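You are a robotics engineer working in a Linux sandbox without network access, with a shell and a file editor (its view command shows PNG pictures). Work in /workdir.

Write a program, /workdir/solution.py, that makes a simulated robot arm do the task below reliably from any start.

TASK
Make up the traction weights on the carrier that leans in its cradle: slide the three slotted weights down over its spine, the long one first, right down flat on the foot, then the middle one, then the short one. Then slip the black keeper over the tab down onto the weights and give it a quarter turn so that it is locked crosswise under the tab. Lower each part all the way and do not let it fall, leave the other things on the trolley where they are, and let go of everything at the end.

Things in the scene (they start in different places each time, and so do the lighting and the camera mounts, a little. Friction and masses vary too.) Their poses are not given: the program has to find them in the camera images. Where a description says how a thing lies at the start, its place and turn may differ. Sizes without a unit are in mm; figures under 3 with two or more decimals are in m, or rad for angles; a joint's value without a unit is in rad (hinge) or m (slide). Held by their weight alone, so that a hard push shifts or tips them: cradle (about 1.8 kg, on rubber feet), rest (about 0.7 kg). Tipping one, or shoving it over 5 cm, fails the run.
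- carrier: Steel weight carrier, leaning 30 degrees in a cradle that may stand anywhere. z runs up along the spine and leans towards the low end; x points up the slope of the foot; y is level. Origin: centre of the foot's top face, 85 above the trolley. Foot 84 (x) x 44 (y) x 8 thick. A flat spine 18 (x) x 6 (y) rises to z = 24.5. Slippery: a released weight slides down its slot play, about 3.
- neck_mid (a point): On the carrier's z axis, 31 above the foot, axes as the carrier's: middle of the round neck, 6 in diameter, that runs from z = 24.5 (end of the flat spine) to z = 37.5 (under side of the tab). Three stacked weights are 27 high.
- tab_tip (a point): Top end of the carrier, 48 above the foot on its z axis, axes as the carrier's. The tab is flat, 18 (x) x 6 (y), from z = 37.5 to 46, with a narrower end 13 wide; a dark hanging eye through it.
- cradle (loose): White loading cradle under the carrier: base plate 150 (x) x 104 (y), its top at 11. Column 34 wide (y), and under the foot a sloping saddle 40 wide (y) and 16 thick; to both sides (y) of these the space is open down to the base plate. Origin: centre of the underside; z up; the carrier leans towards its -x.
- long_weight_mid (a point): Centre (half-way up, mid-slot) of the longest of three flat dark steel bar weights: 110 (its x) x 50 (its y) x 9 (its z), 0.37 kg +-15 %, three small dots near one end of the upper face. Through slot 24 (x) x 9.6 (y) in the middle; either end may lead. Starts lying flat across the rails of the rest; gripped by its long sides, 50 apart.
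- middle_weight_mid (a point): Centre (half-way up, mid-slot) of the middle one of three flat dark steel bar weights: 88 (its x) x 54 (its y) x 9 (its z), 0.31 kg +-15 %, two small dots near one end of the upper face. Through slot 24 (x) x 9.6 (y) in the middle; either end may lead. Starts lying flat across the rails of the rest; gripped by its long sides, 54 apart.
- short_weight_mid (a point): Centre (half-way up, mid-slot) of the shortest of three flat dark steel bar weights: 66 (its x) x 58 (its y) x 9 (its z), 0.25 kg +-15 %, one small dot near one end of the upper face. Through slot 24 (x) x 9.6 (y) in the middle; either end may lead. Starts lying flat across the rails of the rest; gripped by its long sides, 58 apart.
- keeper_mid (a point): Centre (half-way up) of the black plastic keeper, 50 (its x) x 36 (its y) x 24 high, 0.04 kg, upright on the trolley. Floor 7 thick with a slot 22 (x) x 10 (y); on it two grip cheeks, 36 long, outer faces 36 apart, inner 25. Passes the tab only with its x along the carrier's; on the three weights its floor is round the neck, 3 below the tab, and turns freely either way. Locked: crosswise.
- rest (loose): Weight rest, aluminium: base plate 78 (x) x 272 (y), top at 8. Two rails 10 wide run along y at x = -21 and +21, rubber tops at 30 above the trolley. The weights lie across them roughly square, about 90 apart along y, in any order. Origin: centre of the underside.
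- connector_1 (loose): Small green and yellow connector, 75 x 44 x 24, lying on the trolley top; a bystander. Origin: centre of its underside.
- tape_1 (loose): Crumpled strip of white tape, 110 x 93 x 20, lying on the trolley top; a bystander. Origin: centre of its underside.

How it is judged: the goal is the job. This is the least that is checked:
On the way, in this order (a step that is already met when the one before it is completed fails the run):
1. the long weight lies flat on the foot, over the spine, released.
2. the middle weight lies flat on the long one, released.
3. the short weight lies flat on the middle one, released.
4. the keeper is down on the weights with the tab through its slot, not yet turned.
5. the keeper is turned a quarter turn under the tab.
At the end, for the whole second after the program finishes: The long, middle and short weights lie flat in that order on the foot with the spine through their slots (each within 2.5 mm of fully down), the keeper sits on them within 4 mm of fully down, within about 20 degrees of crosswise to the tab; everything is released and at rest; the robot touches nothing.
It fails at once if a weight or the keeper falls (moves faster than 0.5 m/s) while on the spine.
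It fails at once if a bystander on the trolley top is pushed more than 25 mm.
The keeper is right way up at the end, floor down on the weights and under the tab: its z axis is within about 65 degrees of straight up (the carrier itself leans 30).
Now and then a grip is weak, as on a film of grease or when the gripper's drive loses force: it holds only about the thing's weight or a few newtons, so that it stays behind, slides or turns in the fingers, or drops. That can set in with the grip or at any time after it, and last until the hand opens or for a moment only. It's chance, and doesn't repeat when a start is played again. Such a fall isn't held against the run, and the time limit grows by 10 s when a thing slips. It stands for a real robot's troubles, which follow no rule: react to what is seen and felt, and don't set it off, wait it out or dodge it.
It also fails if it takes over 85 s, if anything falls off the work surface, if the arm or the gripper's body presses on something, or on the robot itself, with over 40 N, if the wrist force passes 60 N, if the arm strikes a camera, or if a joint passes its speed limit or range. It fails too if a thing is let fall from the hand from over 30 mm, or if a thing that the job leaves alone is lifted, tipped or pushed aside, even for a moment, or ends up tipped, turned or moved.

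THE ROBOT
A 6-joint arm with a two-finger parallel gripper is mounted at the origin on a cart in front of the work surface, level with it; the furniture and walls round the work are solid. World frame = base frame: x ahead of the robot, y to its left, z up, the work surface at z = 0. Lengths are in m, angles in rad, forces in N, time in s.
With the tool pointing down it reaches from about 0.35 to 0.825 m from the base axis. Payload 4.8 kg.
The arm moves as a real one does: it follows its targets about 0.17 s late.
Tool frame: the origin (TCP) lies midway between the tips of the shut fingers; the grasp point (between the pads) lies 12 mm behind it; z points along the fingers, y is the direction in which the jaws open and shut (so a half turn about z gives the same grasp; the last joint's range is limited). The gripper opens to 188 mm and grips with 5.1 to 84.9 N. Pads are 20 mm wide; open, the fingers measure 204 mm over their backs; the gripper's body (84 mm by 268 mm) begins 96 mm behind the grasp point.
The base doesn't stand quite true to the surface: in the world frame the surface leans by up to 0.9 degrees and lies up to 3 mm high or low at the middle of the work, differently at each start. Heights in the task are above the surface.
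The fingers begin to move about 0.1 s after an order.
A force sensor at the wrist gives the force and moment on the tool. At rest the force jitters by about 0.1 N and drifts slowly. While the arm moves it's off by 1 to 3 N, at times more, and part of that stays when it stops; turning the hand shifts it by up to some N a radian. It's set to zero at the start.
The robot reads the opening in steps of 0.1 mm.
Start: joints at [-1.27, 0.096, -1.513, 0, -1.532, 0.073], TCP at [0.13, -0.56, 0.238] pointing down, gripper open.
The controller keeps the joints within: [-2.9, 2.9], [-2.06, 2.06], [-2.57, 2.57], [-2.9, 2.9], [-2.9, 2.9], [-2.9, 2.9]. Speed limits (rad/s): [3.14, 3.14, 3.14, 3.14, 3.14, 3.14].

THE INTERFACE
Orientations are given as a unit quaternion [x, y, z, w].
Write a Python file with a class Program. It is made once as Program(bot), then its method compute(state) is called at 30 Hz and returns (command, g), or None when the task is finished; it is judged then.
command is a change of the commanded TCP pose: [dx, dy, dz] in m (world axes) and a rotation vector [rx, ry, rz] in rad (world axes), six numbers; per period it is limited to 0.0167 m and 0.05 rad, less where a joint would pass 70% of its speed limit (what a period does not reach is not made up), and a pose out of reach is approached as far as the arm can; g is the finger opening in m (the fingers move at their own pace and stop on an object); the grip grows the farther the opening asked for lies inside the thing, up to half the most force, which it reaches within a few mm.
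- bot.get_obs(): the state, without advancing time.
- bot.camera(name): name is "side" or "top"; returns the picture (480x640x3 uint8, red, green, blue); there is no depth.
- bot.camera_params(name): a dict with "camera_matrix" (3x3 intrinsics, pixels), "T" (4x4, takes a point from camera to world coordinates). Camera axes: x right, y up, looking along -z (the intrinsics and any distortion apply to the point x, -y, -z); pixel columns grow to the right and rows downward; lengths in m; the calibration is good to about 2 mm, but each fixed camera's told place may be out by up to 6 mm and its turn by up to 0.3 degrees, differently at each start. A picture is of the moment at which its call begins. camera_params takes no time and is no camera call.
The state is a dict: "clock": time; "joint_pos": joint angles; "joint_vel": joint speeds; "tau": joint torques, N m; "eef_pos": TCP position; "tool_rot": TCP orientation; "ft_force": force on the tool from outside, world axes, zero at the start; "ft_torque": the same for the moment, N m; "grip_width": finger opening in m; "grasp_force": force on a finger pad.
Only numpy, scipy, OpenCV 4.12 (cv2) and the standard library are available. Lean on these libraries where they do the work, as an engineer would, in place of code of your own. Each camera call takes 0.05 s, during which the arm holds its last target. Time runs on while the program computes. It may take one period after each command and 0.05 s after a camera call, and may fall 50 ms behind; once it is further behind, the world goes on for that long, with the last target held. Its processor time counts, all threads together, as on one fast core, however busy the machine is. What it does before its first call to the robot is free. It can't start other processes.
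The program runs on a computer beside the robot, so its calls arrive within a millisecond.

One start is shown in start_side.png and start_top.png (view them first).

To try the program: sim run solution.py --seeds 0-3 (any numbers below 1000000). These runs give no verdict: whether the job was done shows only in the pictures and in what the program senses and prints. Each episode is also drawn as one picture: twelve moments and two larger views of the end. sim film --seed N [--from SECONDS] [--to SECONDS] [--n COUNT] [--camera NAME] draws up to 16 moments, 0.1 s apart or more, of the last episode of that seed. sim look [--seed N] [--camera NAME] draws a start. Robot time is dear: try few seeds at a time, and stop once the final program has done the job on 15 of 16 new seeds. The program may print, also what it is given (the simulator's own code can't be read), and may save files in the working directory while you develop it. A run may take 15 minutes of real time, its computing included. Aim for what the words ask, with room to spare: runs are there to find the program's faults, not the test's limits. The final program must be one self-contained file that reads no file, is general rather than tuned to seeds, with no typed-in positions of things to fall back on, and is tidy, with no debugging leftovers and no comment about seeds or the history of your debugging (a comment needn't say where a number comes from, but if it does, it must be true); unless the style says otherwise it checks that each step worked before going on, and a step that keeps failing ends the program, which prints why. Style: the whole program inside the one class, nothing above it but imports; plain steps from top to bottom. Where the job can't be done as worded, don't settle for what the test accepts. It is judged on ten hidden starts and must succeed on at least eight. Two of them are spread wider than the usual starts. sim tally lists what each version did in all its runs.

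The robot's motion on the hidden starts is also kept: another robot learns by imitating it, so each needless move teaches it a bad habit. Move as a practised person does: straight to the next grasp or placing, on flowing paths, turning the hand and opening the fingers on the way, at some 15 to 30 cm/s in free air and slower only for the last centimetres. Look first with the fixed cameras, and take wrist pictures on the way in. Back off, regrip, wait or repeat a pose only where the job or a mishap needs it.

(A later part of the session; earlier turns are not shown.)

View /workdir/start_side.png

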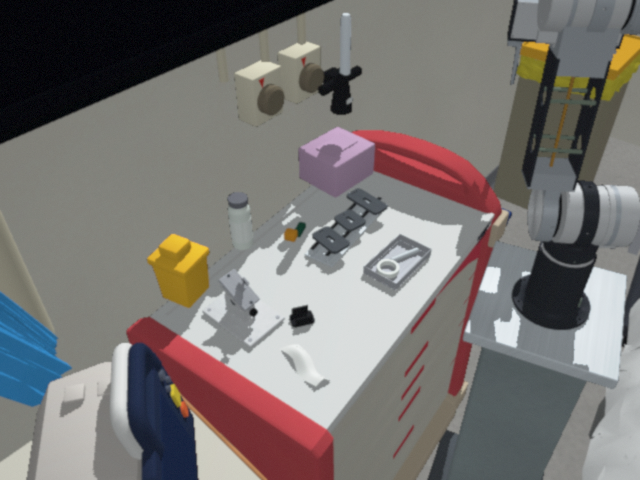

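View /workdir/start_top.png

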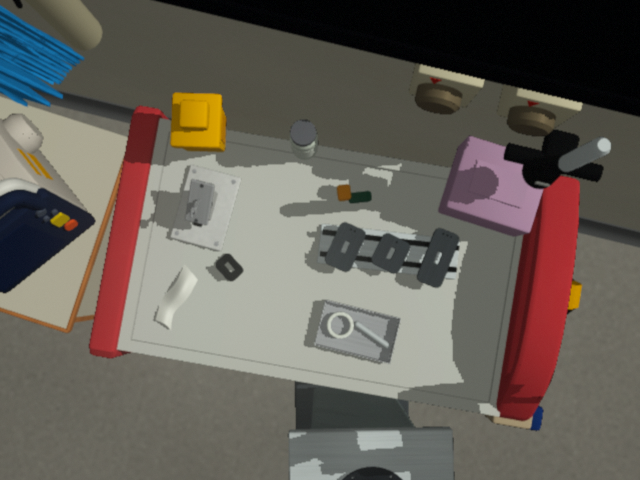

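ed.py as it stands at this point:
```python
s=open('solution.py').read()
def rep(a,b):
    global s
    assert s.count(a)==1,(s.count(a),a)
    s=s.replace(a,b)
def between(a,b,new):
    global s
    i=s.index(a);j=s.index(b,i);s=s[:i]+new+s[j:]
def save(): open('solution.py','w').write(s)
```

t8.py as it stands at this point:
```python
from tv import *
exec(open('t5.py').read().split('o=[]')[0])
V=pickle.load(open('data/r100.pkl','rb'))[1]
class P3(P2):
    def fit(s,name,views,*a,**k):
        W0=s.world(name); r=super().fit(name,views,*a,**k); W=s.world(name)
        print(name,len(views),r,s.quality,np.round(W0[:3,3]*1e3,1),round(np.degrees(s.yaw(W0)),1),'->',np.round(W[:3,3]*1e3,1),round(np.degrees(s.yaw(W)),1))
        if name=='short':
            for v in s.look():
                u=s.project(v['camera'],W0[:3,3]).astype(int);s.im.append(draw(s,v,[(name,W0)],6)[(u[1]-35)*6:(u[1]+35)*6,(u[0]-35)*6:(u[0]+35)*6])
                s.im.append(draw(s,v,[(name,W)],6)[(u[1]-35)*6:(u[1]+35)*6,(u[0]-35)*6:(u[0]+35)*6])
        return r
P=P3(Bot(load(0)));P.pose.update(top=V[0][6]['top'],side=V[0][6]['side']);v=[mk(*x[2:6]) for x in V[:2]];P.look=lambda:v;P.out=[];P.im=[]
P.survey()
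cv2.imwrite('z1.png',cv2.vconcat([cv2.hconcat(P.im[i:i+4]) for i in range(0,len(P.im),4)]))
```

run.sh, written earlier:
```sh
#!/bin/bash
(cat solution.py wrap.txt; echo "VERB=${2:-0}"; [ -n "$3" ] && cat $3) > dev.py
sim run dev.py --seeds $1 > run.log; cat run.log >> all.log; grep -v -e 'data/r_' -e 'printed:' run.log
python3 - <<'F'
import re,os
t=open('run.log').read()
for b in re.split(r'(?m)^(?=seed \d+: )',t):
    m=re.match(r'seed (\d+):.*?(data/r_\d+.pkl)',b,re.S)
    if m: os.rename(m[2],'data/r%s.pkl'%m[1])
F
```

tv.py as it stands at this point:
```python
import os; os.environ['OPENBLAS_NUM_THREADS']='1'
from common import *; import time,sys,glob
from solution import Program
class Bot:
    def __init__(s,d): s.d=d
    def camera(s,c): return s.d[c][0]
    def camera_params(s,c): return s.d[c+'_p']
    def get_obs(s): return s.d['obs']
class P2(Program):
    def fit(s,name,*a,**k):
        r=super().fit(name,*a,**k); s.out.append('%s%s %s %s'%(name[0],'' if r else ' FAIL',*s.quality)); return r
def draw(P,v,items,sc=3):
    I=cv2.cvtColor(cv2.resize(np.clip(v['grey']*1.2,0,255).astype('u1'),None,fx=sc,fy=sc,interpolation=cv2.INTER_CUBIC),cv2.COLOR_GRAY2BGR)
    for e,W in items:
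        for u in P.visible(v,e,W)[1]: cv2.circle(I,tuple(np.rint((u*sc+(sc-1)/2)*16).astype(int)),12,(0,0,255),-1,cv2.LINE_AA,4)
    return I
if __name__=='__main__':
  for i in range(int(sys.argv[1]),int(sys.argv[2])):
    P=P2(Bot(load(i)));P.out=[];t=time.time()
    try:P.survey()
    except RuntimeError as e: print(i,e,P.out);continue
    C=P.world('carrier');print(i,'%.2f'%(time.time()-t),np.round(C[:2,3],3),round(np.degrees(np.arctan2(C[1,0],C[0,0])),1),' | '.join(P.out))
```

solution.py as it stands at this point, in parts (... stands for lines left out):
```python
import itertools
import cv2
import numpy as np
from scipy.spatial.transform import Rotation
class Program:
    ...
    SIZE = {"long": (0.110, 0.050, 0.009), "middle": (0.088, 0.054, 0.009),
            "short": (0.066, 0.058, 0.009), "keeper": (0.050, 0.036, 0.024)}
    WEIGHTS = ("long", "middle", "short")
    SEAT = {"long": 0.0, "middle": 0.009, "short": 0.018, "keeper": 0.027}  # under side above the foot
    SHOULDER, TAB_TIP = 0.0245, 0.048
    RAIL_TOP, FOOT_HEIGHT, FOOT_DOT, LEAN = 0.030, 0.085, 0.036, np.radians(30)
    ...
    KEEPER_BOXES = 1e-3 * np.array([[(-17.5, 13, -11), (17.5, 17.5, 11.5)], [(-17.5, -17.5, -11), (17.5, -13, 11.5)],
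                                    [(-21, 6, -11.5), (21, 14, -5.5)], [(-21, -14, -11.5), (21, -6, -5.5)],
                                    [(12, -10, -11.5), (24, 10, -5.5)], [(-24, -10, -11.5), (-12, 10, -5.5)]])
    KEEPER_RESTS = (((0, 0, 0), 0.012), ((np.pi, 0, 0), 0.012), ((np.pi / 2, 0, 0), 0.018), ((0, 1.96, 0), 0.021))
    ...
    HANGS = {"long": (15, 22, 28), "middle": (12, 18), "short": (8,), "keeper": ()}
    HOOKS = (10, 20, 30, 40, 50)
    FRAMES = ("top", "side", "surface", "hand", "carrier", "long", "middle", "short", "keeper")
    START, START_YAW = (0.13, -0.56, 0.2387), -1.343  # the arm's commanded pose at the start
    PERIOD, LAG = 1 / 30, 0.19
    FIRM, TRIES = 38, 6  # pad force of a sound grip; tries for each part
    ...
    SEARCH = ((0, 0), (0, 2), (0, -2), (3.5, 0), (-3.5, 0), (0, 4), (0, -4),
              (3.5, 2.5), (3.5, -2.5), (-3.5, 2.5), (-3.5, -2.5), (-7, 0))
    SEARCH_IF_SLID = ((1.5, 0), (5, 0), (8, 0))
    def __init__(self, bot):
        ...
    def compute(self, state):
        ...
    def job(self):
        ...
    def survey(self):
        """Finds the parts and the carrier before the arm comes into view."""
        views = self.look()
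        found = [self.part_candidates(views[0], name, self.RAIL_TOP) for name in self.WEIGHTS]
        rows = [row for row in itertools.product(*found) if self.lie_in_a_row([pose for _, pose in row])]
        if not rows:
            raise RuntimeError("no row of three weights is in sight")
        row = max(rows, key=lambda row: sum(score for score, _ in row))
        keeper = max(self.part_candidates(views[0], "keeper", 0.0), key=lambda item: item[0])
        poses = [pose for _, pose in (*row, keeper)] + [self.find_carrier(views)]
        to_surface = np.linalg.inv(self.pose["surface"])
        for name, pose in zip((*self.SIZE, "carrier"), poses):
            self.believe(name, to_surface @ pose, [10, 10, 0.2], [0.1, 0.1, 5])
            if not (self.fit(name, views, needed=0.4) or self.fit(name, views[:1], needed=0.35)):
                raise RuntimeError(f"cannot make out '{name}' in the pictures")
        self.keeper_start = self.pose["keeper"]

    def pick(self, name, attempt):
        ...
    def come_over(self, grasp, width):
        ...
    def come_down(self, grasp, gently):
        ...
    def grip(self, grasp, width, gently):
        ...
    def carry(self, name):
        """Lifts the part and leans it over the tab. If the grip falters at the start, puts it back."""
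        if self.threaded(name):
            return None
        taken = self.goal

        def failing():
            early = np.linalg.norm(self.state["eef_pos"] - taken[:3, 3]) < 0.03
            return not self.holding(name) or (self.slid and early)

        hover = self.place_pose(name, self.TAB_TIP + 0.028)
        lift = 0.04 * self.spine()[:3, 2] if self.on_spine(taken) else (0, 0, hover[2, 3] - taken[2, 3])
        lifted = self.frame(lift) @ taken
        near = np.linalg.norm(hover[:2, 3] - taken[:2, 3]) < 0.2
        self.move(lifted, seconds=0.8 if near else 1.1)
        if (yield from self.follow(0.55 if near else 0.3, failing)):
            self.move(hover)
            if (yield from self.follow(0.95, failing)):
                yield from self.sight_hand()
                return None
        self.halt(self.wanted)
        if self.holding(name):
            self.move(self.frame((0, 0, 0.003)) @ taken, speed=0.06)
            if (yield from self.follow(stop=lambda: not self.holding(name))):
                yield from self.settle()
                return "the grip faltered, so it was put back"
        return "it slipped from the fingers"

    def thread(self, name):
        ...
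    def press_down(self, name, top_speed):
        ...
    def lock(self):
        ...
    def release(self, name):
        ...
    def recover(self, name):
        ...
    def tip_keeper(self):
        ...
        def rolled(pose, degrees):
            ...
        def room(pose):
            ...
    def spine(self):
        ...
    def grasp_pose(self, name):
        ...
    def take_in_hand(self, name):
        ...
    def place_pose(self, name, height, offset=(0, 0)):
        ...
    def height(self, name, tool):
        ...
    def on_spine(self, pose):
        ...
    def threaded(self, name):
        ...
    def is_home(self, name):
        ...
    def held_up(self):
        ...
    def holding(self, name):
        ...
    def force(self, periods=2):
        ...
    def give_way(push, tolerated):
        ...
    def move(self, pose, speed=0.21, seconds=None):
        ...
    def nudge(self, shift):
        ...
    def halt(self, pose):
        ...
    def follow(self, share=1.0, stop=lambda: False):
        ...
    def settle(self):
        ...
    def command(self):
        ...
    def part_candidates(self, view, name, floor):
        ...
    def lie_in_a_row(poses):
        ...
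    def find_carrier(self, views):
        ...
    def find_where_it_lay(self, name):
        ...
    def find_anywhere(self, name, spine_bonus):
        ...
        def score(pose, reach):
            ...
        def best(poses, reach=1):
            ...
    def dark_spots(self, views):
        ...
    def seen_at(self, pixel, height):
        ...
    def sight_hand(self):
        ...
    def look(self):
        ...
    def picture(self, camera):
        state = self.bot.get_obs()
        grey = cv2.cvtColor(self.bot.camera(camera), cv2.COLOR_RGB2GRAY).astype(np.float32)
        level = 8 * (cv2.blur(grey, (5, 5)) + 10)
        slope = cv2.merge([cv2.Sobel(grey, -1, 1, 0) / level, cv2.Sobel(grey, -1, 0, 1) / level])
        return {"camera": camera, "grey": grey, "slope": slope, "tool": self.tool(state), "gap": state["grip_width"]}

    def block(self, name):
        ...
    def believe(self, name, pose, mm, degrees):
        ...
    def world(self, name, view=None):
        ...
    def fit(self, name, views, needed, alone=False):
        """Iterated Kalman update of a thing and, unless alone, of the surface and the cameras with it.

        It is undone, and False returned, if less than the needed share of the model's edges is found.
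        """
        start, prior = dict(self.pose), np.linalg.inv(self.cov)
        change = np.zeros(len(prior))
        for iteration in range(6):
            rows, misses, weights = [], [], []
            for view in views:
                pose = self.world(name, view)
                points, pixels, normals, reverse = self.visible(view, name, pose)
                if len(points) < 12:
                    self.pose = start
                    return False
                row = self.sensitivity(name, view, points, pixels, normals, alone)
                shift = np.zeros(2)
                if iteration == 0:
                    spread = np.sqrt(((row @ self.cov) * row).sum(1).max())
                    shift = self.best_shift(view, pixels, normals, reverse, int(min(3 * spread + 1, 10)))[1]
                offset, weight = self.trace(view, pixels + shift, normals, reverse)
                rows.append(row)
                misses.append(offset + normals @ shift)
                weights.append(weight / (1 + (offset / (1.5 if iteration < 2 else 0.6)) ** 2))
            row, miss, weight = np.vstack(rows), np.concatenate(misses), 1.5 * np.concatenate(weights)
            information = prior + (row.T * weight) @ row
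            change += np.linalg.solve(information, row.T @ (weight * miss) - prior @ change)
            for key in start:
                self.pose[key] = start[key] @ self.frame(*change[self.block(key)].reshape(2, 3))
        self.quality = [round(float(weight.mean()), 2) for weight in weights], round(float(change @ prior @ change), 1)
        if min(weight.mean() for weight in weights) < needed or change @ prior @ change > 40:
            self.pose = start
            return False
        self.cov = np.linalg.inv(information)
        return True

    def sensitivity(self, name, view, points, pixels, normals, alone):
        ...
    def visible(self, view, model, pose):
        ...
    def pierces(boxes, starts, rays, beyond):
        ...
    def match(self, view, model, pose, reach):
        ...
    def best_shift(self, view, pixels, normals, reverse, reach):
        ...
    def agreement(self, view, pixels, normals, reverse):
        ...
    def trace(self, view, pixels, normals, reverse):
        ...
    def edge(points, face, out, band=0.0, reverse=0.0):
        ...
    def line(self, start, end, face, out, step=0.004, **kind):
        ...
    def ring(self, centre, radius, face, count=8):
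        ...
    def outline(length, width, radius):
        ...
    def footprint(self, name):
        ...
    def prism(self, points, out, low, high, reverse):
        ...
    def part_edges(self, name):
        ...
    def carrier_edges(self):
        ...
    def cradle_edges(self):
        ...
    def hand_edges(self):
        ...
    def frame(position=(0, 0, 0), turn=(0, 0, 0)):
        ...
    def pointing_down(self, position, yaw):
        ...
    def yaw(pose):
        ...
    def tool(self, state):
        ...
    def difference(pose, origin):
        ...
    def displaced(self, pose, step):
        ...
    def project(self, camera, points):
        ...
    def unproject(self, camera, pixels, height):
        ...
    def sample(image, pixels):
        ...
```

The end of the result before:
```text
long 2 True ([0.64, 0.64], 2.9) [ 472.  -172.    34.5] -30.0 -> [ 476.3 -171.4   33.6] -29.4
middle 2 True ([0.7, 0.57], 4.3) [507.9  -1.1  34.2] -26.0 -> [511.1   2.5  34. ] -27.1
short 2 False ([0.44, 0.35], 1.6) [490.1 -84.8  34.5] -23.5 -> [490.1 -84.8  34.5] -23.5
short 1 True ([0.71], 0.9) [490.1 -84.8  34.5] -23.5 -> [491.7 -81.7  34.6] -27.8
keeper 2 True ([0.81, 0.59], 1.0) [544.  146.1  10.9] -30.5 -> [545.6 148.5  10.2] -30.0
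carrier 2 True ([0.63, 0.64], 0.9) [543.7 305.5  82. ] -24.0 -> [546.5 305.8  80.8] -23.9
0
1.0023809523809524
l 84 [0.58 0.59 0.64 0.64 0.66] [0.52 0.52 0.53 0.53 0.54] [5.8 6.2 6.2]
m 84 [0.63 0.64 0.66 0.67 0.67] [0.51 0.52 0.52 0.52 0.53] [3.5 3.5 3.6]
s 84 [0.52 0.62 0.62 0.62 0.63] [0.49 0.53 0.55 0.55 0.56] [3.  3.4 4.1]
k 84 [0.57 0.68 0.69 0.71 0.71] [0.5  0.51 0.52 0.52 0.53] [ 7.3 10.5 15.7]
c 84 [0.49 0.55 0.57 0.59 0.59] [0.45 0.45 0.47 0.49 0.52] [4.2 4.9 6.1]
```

```bash
cd /workdir && cp solution.py keep/sol_joint.py && python3 - <<'F'
from ed import *
rep('''            if not (self.fit(name, views, needed=0.4) or self.fit(name, views[:1], needed=0.35)):
                raise RuntimeError(f"cannot make out '{name}' in the pictures")
''','''            if not self.fit(name, views[:1], needed=0.35):
                raise RuntimeError(f"cannot make out '{name}' from above")
            self.fit(name, views[1:], needed=0.35)
''')
save()
F
python3 t8.py; cat > t9.py <<'F'
from tv import *
sys.path.insert(0,'keep'); import sol_joint
D=[];Q=[]
for i in range(84):
    A=sol_joint.Program(Bot(load(i)));A.survey()
    P=P2(Bot(load(i)));P.out=[];P.survey()
    d=np.array([P.difference(P.world(n),A.world(n))*[1e3,1e3,1e3,57,57,57] for n in (*P.SIZE,'carrier')]);D.append(d)
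    Q.append([float(s.split('[')[1].split(']')[0]) for s in P.out])
    if np.abs(d).max()>.6 or 'FAIL' in ''.join(P.out): print(i,np.round(np.abs(d).max(1),1),P.out)
print(np.round(np.abs(D).max(0),2));print(np.round(np.std(D,0),2));print(np.min(Q,0))
F
python3 t9.py
```

```text
long 1 True ([0.63], 0.1) [ 472.  -172.    34.5] -30.0 -> [ 472.7 -173.3   34.8] -29.3
long 1 True ([0.63], 2.9) [ 472.7 -173.3   34.8] -29.3 -> [ 476.2 -171.5   33.6] -29.4
middle 1 True ([0.72], 0.5) [507.9  -1.1  34.2] -26.0 -> [511.7   1.7  34.6] -26.9
middle 1 True ([0.57], 5.1) [511.7   1.7  34.6] -26.9 -> [511.1   2.4  34. ] -26.9
short 1 True ([0.71], 0.9) [490.1 -84.8  34.6] -23.5 -> [491.7 -81.7  34.6] -27.8
short 1 True ([0.58], 1.8) [491.7 -81.7  34.6] -27.8 -> [491.7 -82.1  34.4] -28.0
keeper 1 True ([0.8], 0.2) [544.  146.1  10.8] -30.5 -> [545.5 148.5  10.7] -29.1
keeper 1 True ([0.6], 0.9) [545.5 148.5  10.7] -29.1 -> [545.9 148.4  10. ] -29.7
carrier 1 True ([0.63], 0.1) [543.8 305.5  81.9] -24.0 -> [546.  306.4  81.7] -24.3
carrier 1 True ([0.64], 1.0) [546.  306.4  81.7] -24.3 -> [546.9 305.8  80.9] -24.1
0 [0.1 0.2 0.1 0.6 0.1] ['l [0.88] 0.3', 'l [0.61] 4.0', 'm [0.87] 0.1', 'm [0.61] 0.8', 's [0.7] 0.1', 's [0.59] 0.8', 'k [0.73] 0.3', 'k [0.65] 1.5', 'c [0.62] 0.2', 'c [0.68] 0.6']
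7 [0.2 0.2 0.2 0.6 0.2] ['l [0.8] 0.3', 'l [0.59] 1.5', 'm [0.66] 0.2', 'm [0.52] 0.7', 's [0.7] 0.3', 's [0.56] 0.7', 'k [0.85] 0.2', 'k [0.68] 2.0', 'c [0.66] 0.3', 'c [0.61] 3.1']
11 [0.4 0.5 0.4 0.6 0.4] ['l [0.9] 0.1', 'l [0.59] 5.7', 'm [0.85] 1.0', 'm [0.58] 0.8', 's [0.8] 0.6', 's [0.6] 1.1', 'k [0.8] 0.9', 'k [0.69] 2.3', 'c [0.56] 0.5', 'c [0.54] 1.5']
35 [0.3 0.3 0.1 2.6 0.7] ['l [0.73] 0.9', 'l [0.62] 1.9', 'm [0.67] 0.3', 'm [0.68] 3.5', 's [0.66] 0.2', 's [0.71] 0.8', 'k [0.63] 0.3', 'k [0.51] 0.9', 'c [0.59] 0.3', 'c [0.73] 2.3']
38 [0.2 0.3 0.2 0.9 0.3] ['l [0.66] 0.4', 'l [0.65] 2.4', 'm [0.85] 0.4', 'm [0.6] 1.6', 's [0.73] 0.2', 's [0.65] 0.3', 'k [0.67] 0.8', 'k [0.51] 3.3', 'c [0.64] 0.3', 'c [0.59] 1.5']
47 [0.1 0.1 0.1 0.6 0.1] ['l [0.85] 0.1', 'l [0.57] 4.4', 'm [0.82] 0.6', 'm [0.57] 0.8', 's [0.72] 0.5', 's [0.62] 1.3', 'k [0.85] 0.5', 'k [0.59] 2.5', 'c [0.67] 0.1', 'c [0.6] 0.7']
50 [0.1 0.2 0.2 0.9 0.1] ['l [0.7] 0.1', 'l [0.59] 3.2', 'm [0.68] 0.2', 'm [0.7] 1.3', 's [0.75] 0.1', 's [0.71] 0.5', 'k [0.8] 0.3', 'k [0.53] 1.4', 'c [0.68] 0.3', 'c [0.62] 0.8']
56 [0.4 0.3 0.3 1.1 0.4] ['l [0.82] 0.3', 'l [0.65] 1.2', 'm [0.84] 0.3', 'm [0.68] 2.5', 's [0.81] 0.0', 's [0.66] 0.2', 'k [0.84] 0.2', 'k [0.54] 3.1', 'c [0.68] 0.1', 'c [0.67] 0.6']
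57 [0.3 0.3 0.3 0.7 0.5] ['l [0.84] 0.1', 'l [0.63] 3.1', 'm [0.87] 0.4', 'm [0.61] 0.7', 's [0.8] 0.4', 's [0.66] 1.6', 'k [0.81] 1.5', 'k [0.59] 3.0', 'c [0.64] 0.4', 'c [0.66] 7.9']
65 [0.2 0.2 0.2 0.6 0.1] ['l [0.86] 0.1', 'l [0.62] 1.6', 'm [0.85] 0.2', 'm [0.64] 0.8', 's [0.85] 0.3', 's [0.6] 1.7', 'k [0.77] 0.1', 'k [0.65] 6.6', 'c [0.68] 0.3', 'c [0.76] 0.8']
74 [0.4 0.4 0.4 1.9 0.5] ['l [0.86] 0.3', 'l [0.53] 3.7', 'm [0.81] 0.7', 'm [0.64] 2.4', 's [0.77] 2.4', 's [0.61] 1.1', 'k [0.81] 0.6', 'k [0.69] 8.1', 'c [0.62] 0.5', 'c [0.49] 2.1']
81 [0.4 0.3 0.3 1.2 0.3] ['l [0.73] 0.4', 'l [0.6] 2.6', 'm [0.67] 0.4', 'm [0.66] 1.0', 's [0.68] 0.2', 's [0.66] 1.5', 'k [0.85] 0.3', 'k [0.56] 2.8', 'c [0.58] 0.5', 'c [0.74] 1.2']
83 [0.4 0.4 0.3 1.1 0.5] ['l [0.79] 0.5', 'l [0.64] 3.8', 'm [0.85] 0.7', 'm [0.66] 0.4', 's [0.79] 0.4', 's [0.66] 0.8', 'k [0.83] 0.2', 'k [0.59] 3.2', 'c [0.66] 0.5', 'c [0.66] 0.5']
[[0.4  0.5  0.26 0.11 0.06 0.29]
 [0.39 0.55 0.29 0.11 0.07 0.44]
 [0.41 0.54 0.3  0.11 0.06 0.57]
 [0.54 0.39 0.59 0.13 0.07 2.59]
 [0.48 0.51 0.68 0.11 0.06 0.4 ]]
[[0.14 0.15 0.08 0.02 0.02 0.05]
 [0.14 0.16 0.08 0.02 0.02 0.11]
 [0.14 0.16 0.07 0.02 0.02 0.15]
 [0.16 0.14 0.12 0.02 0.02 0.5 ]
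 [0.15 0.16 0.11 0.02 0.02 0.1 ]]
[0.58 0.52 0.64 0.51 0.54 0.49 0.63 0.51 0.51 0.44]
```

```bash
cd /workdir && cp solution.py keep/sol_q.py && sed -i 's/^from solution import Program/sys.path.insert(0,"keep"); from sol_q import Program/' tv.py && python3 - <<'F'
from ed import *
between('        self.quality =','        if min(weight.mean()','')
rep('''        """Finds the parts and the carrier before the arm comes into view."""''','''        """Finds the parts and the carrier from above, before the arm is in view, and refines them from the side."""''')
rep('''        """Lifts the part and leans it over the tab. If the grip falters at the start, puts it back."""''','''        """Lifts the part and brings it over the tab. If the grip falters during the lift, puts it back."""''')
rep("self.tool(state), \"gap\"","self.tool(state), \"gap\"")
save()
F
awk 'length>120{print FILENAME": "FNR}' solution.py; ./run.sh 16,19 0 d2.txt
```

```text
seed 16: ran (60.27 s, 1.63 s of it while the program computed)
  peaks (forces smoothed over 0.04 s; joint_speed as a share of its limit): {'wrist_N': 14.63, 'joint_speed': 0.48}
    10.06 press_down long -> -0.5 xy [0. 0.] F [-3.1 -0.2  3.1]
    15.86    DROP press_down middle [530. 238. 137.]
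    15.99    WEAK press_down middle f 0.0 [533. 237. 133.]
    16.19 press_down middle -> 38.2 xy [0.9 0.5] F [-0.2  0.8  1. ]
    17.79 press_down middle -> 36.2 xy [3.9 1.2] F [ 0.1 -0.   1.5]
    19.46 press_down middle -> 35.2 xy [7.2 1.4] F [-0.7  0.7  1.2]
    20.56 press_down middle -> 52.3 xy [6.2 0.8] F [-4.2  0.3  2.1]
    21.93 press_down middle -> 39.8 xy [-0.8  2.1] F [-2.9  0.2  0.2]
    23.43 press_down middle -> 37.8 xy [ 1.3 -1. ] F [0.3 1.2 4.7]
    25.06 press_down middle -> 34.7 xy [5.3 0.7] F [-0.8 -0.2  0.6]
    26.29 press_down middle -> 35.3 xy [ 4.5 -0. ] F [ 1.3 -0.7  1.4]
    27.99 press_down middle -> 33.8 xy [9.9 0.7] F [-3.4  0.3  1.4]
    29.23 press_down middle -> 33.5 xy [ 9.5 -0.9] F [-2.2  0.7  0.8]
    30.29 press_down middle -> 35.4 xy [ 4.4 -0.2] F [ 0.6 -0.7  0.3]
    31.93 press_down middle -> 35.0 xy [ 4.7 -1. ] F [0.8 2.4 1.3]
    33.62 press_down middle -> 33.4 xy [7.9 0.3] F [-1.1  0.   0.4]
    34.49 press_down middle -> 35.8 xy [ 3.9 -0.9] F [3.4 1.  0.2]
    35.73 press_down middle -> 47.4 xy [-0.7  5.5] F [-5.9  0.   2.4]
    36.83 press_down middle -> 49.6 xy [ 2.4 -2.9] F [-5.3  1.1  2.7]
    38.42 press_down middle -> 33.3 xy [8.1 2.3] F [-1.5 -1.1  0.8]
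    38.42 thread middle -> it stopped short of its seat w 53.0 f 42.4
    middle: it stopped short of its seat
    40.59   fit middle top False None 
    46.77    DROP press_down short [536. 236. 125.]
    46.90    WEAK press_down short f 0.0 [538. 235. 122.]
    47.13 press_down short -> None xy [-0.3 -0.2] F [ 0.2  0.5 -1.3]
    47.13 thread short -> it slipped from the fingers w 52.1 f 0.0
    short: it slipped from the fingers
    49.33   fit short top False None 
    49.33   fit short top False None 
    55.37    DROP press_down keeper [533. 237. 132.]
    55.50    WEAK press_down keeper f 0.0 [535. 236. 129.]
    55.73 press_down keeper -> 5.7 xy [-0.  -0.4] F [-1. -0.  5.]
seed 19: ran (57.06 s, 2.12 s of it while the program computed)
  peaks (forces smoothed over 0.04 s; joint_speed as a share of its limit): {'wrist_N': 12.82, 'joint_speed': 0.63}
    10.35 press_down long -> 0.3 xy [0.2 0.3] F [-3.6 -1.   0.6]
    15.85    DROP press_down middle [419. 320. 135.]
    15.98    WEAK press_down middle f 0.0 [422. 319. 132.]
    16.18 press_down middle -> 37.0 xy [0.6 0.3] F [-1.2  0.2  0.8]
    16.25    WEAK thread middle f 36.0 [426. 319. 127.]
    16.98 press_down middle -> None xy [ 0.3 -1.3] F [-1.4  0.1 -1.4]
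    16.98 thread middle -> it slipped from the fingers w 42.0 f 0.0
    middle: it slipped from the fingers
    18.95   fit middle top False None 
    18.95   fit middle top False None 
    24.75 press_down middle -> 35.6 xy [-0.7 -0.2] F [-1.3  0.3  0.4]
    26.35 press_down middle -> 37.1 xy [0.1 2.1] F [-2.2  1.3  2.3]
    27.95 press_down middle -> 35.7 xy [-0.9 -2.5] F [-0.9  0.9  2.4]
    29.55 press_down middle -> 37.6 xy [4.1 0.7] F [-1.5  1.4  3. ]
    32.48 press_down middle -> 0.8 xy [-4.5  0. ] F [-1.5 -0.4  0.4]
    38.65    DROP press_down short [422. 319. 133.]
    38.78    WEAK press_down short f 0.0 [425. 318. 129.]
    39.02 press_down short -> None xy [0.4 0.3] F [-1.  -0.1 -1.2]
    39.02 thread short -> it slipped from the fingers w 52.1 f 0.0
    short: it slipped from the fingers
    41.08   fit short top False None 
    41.08   fit short top False None 
    46.57    DROP press_down keeper [417. 321. 142.]
    46.70    WEAK press_down keeper f 0.0 [419. 320. 139.]
    46.93 press_down keeper -> None xy [ 0.  -0.4] F [-1.7  0.2 -1.6]
    46.93 thread keeper -> it slipped from the fingers w 30.2 f 0.0
    keeper: it slipped from the fingers
    52.52 press_down keeper -> -0.2 xy [-4.9  0.2] F [-4.6  0.3 11.9]
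seed 16 drawn, picture: /workdir/pics/film_119_16.png
seed 19 drawn, picture: /workdir/pics/film_119_19.png
2 run
```

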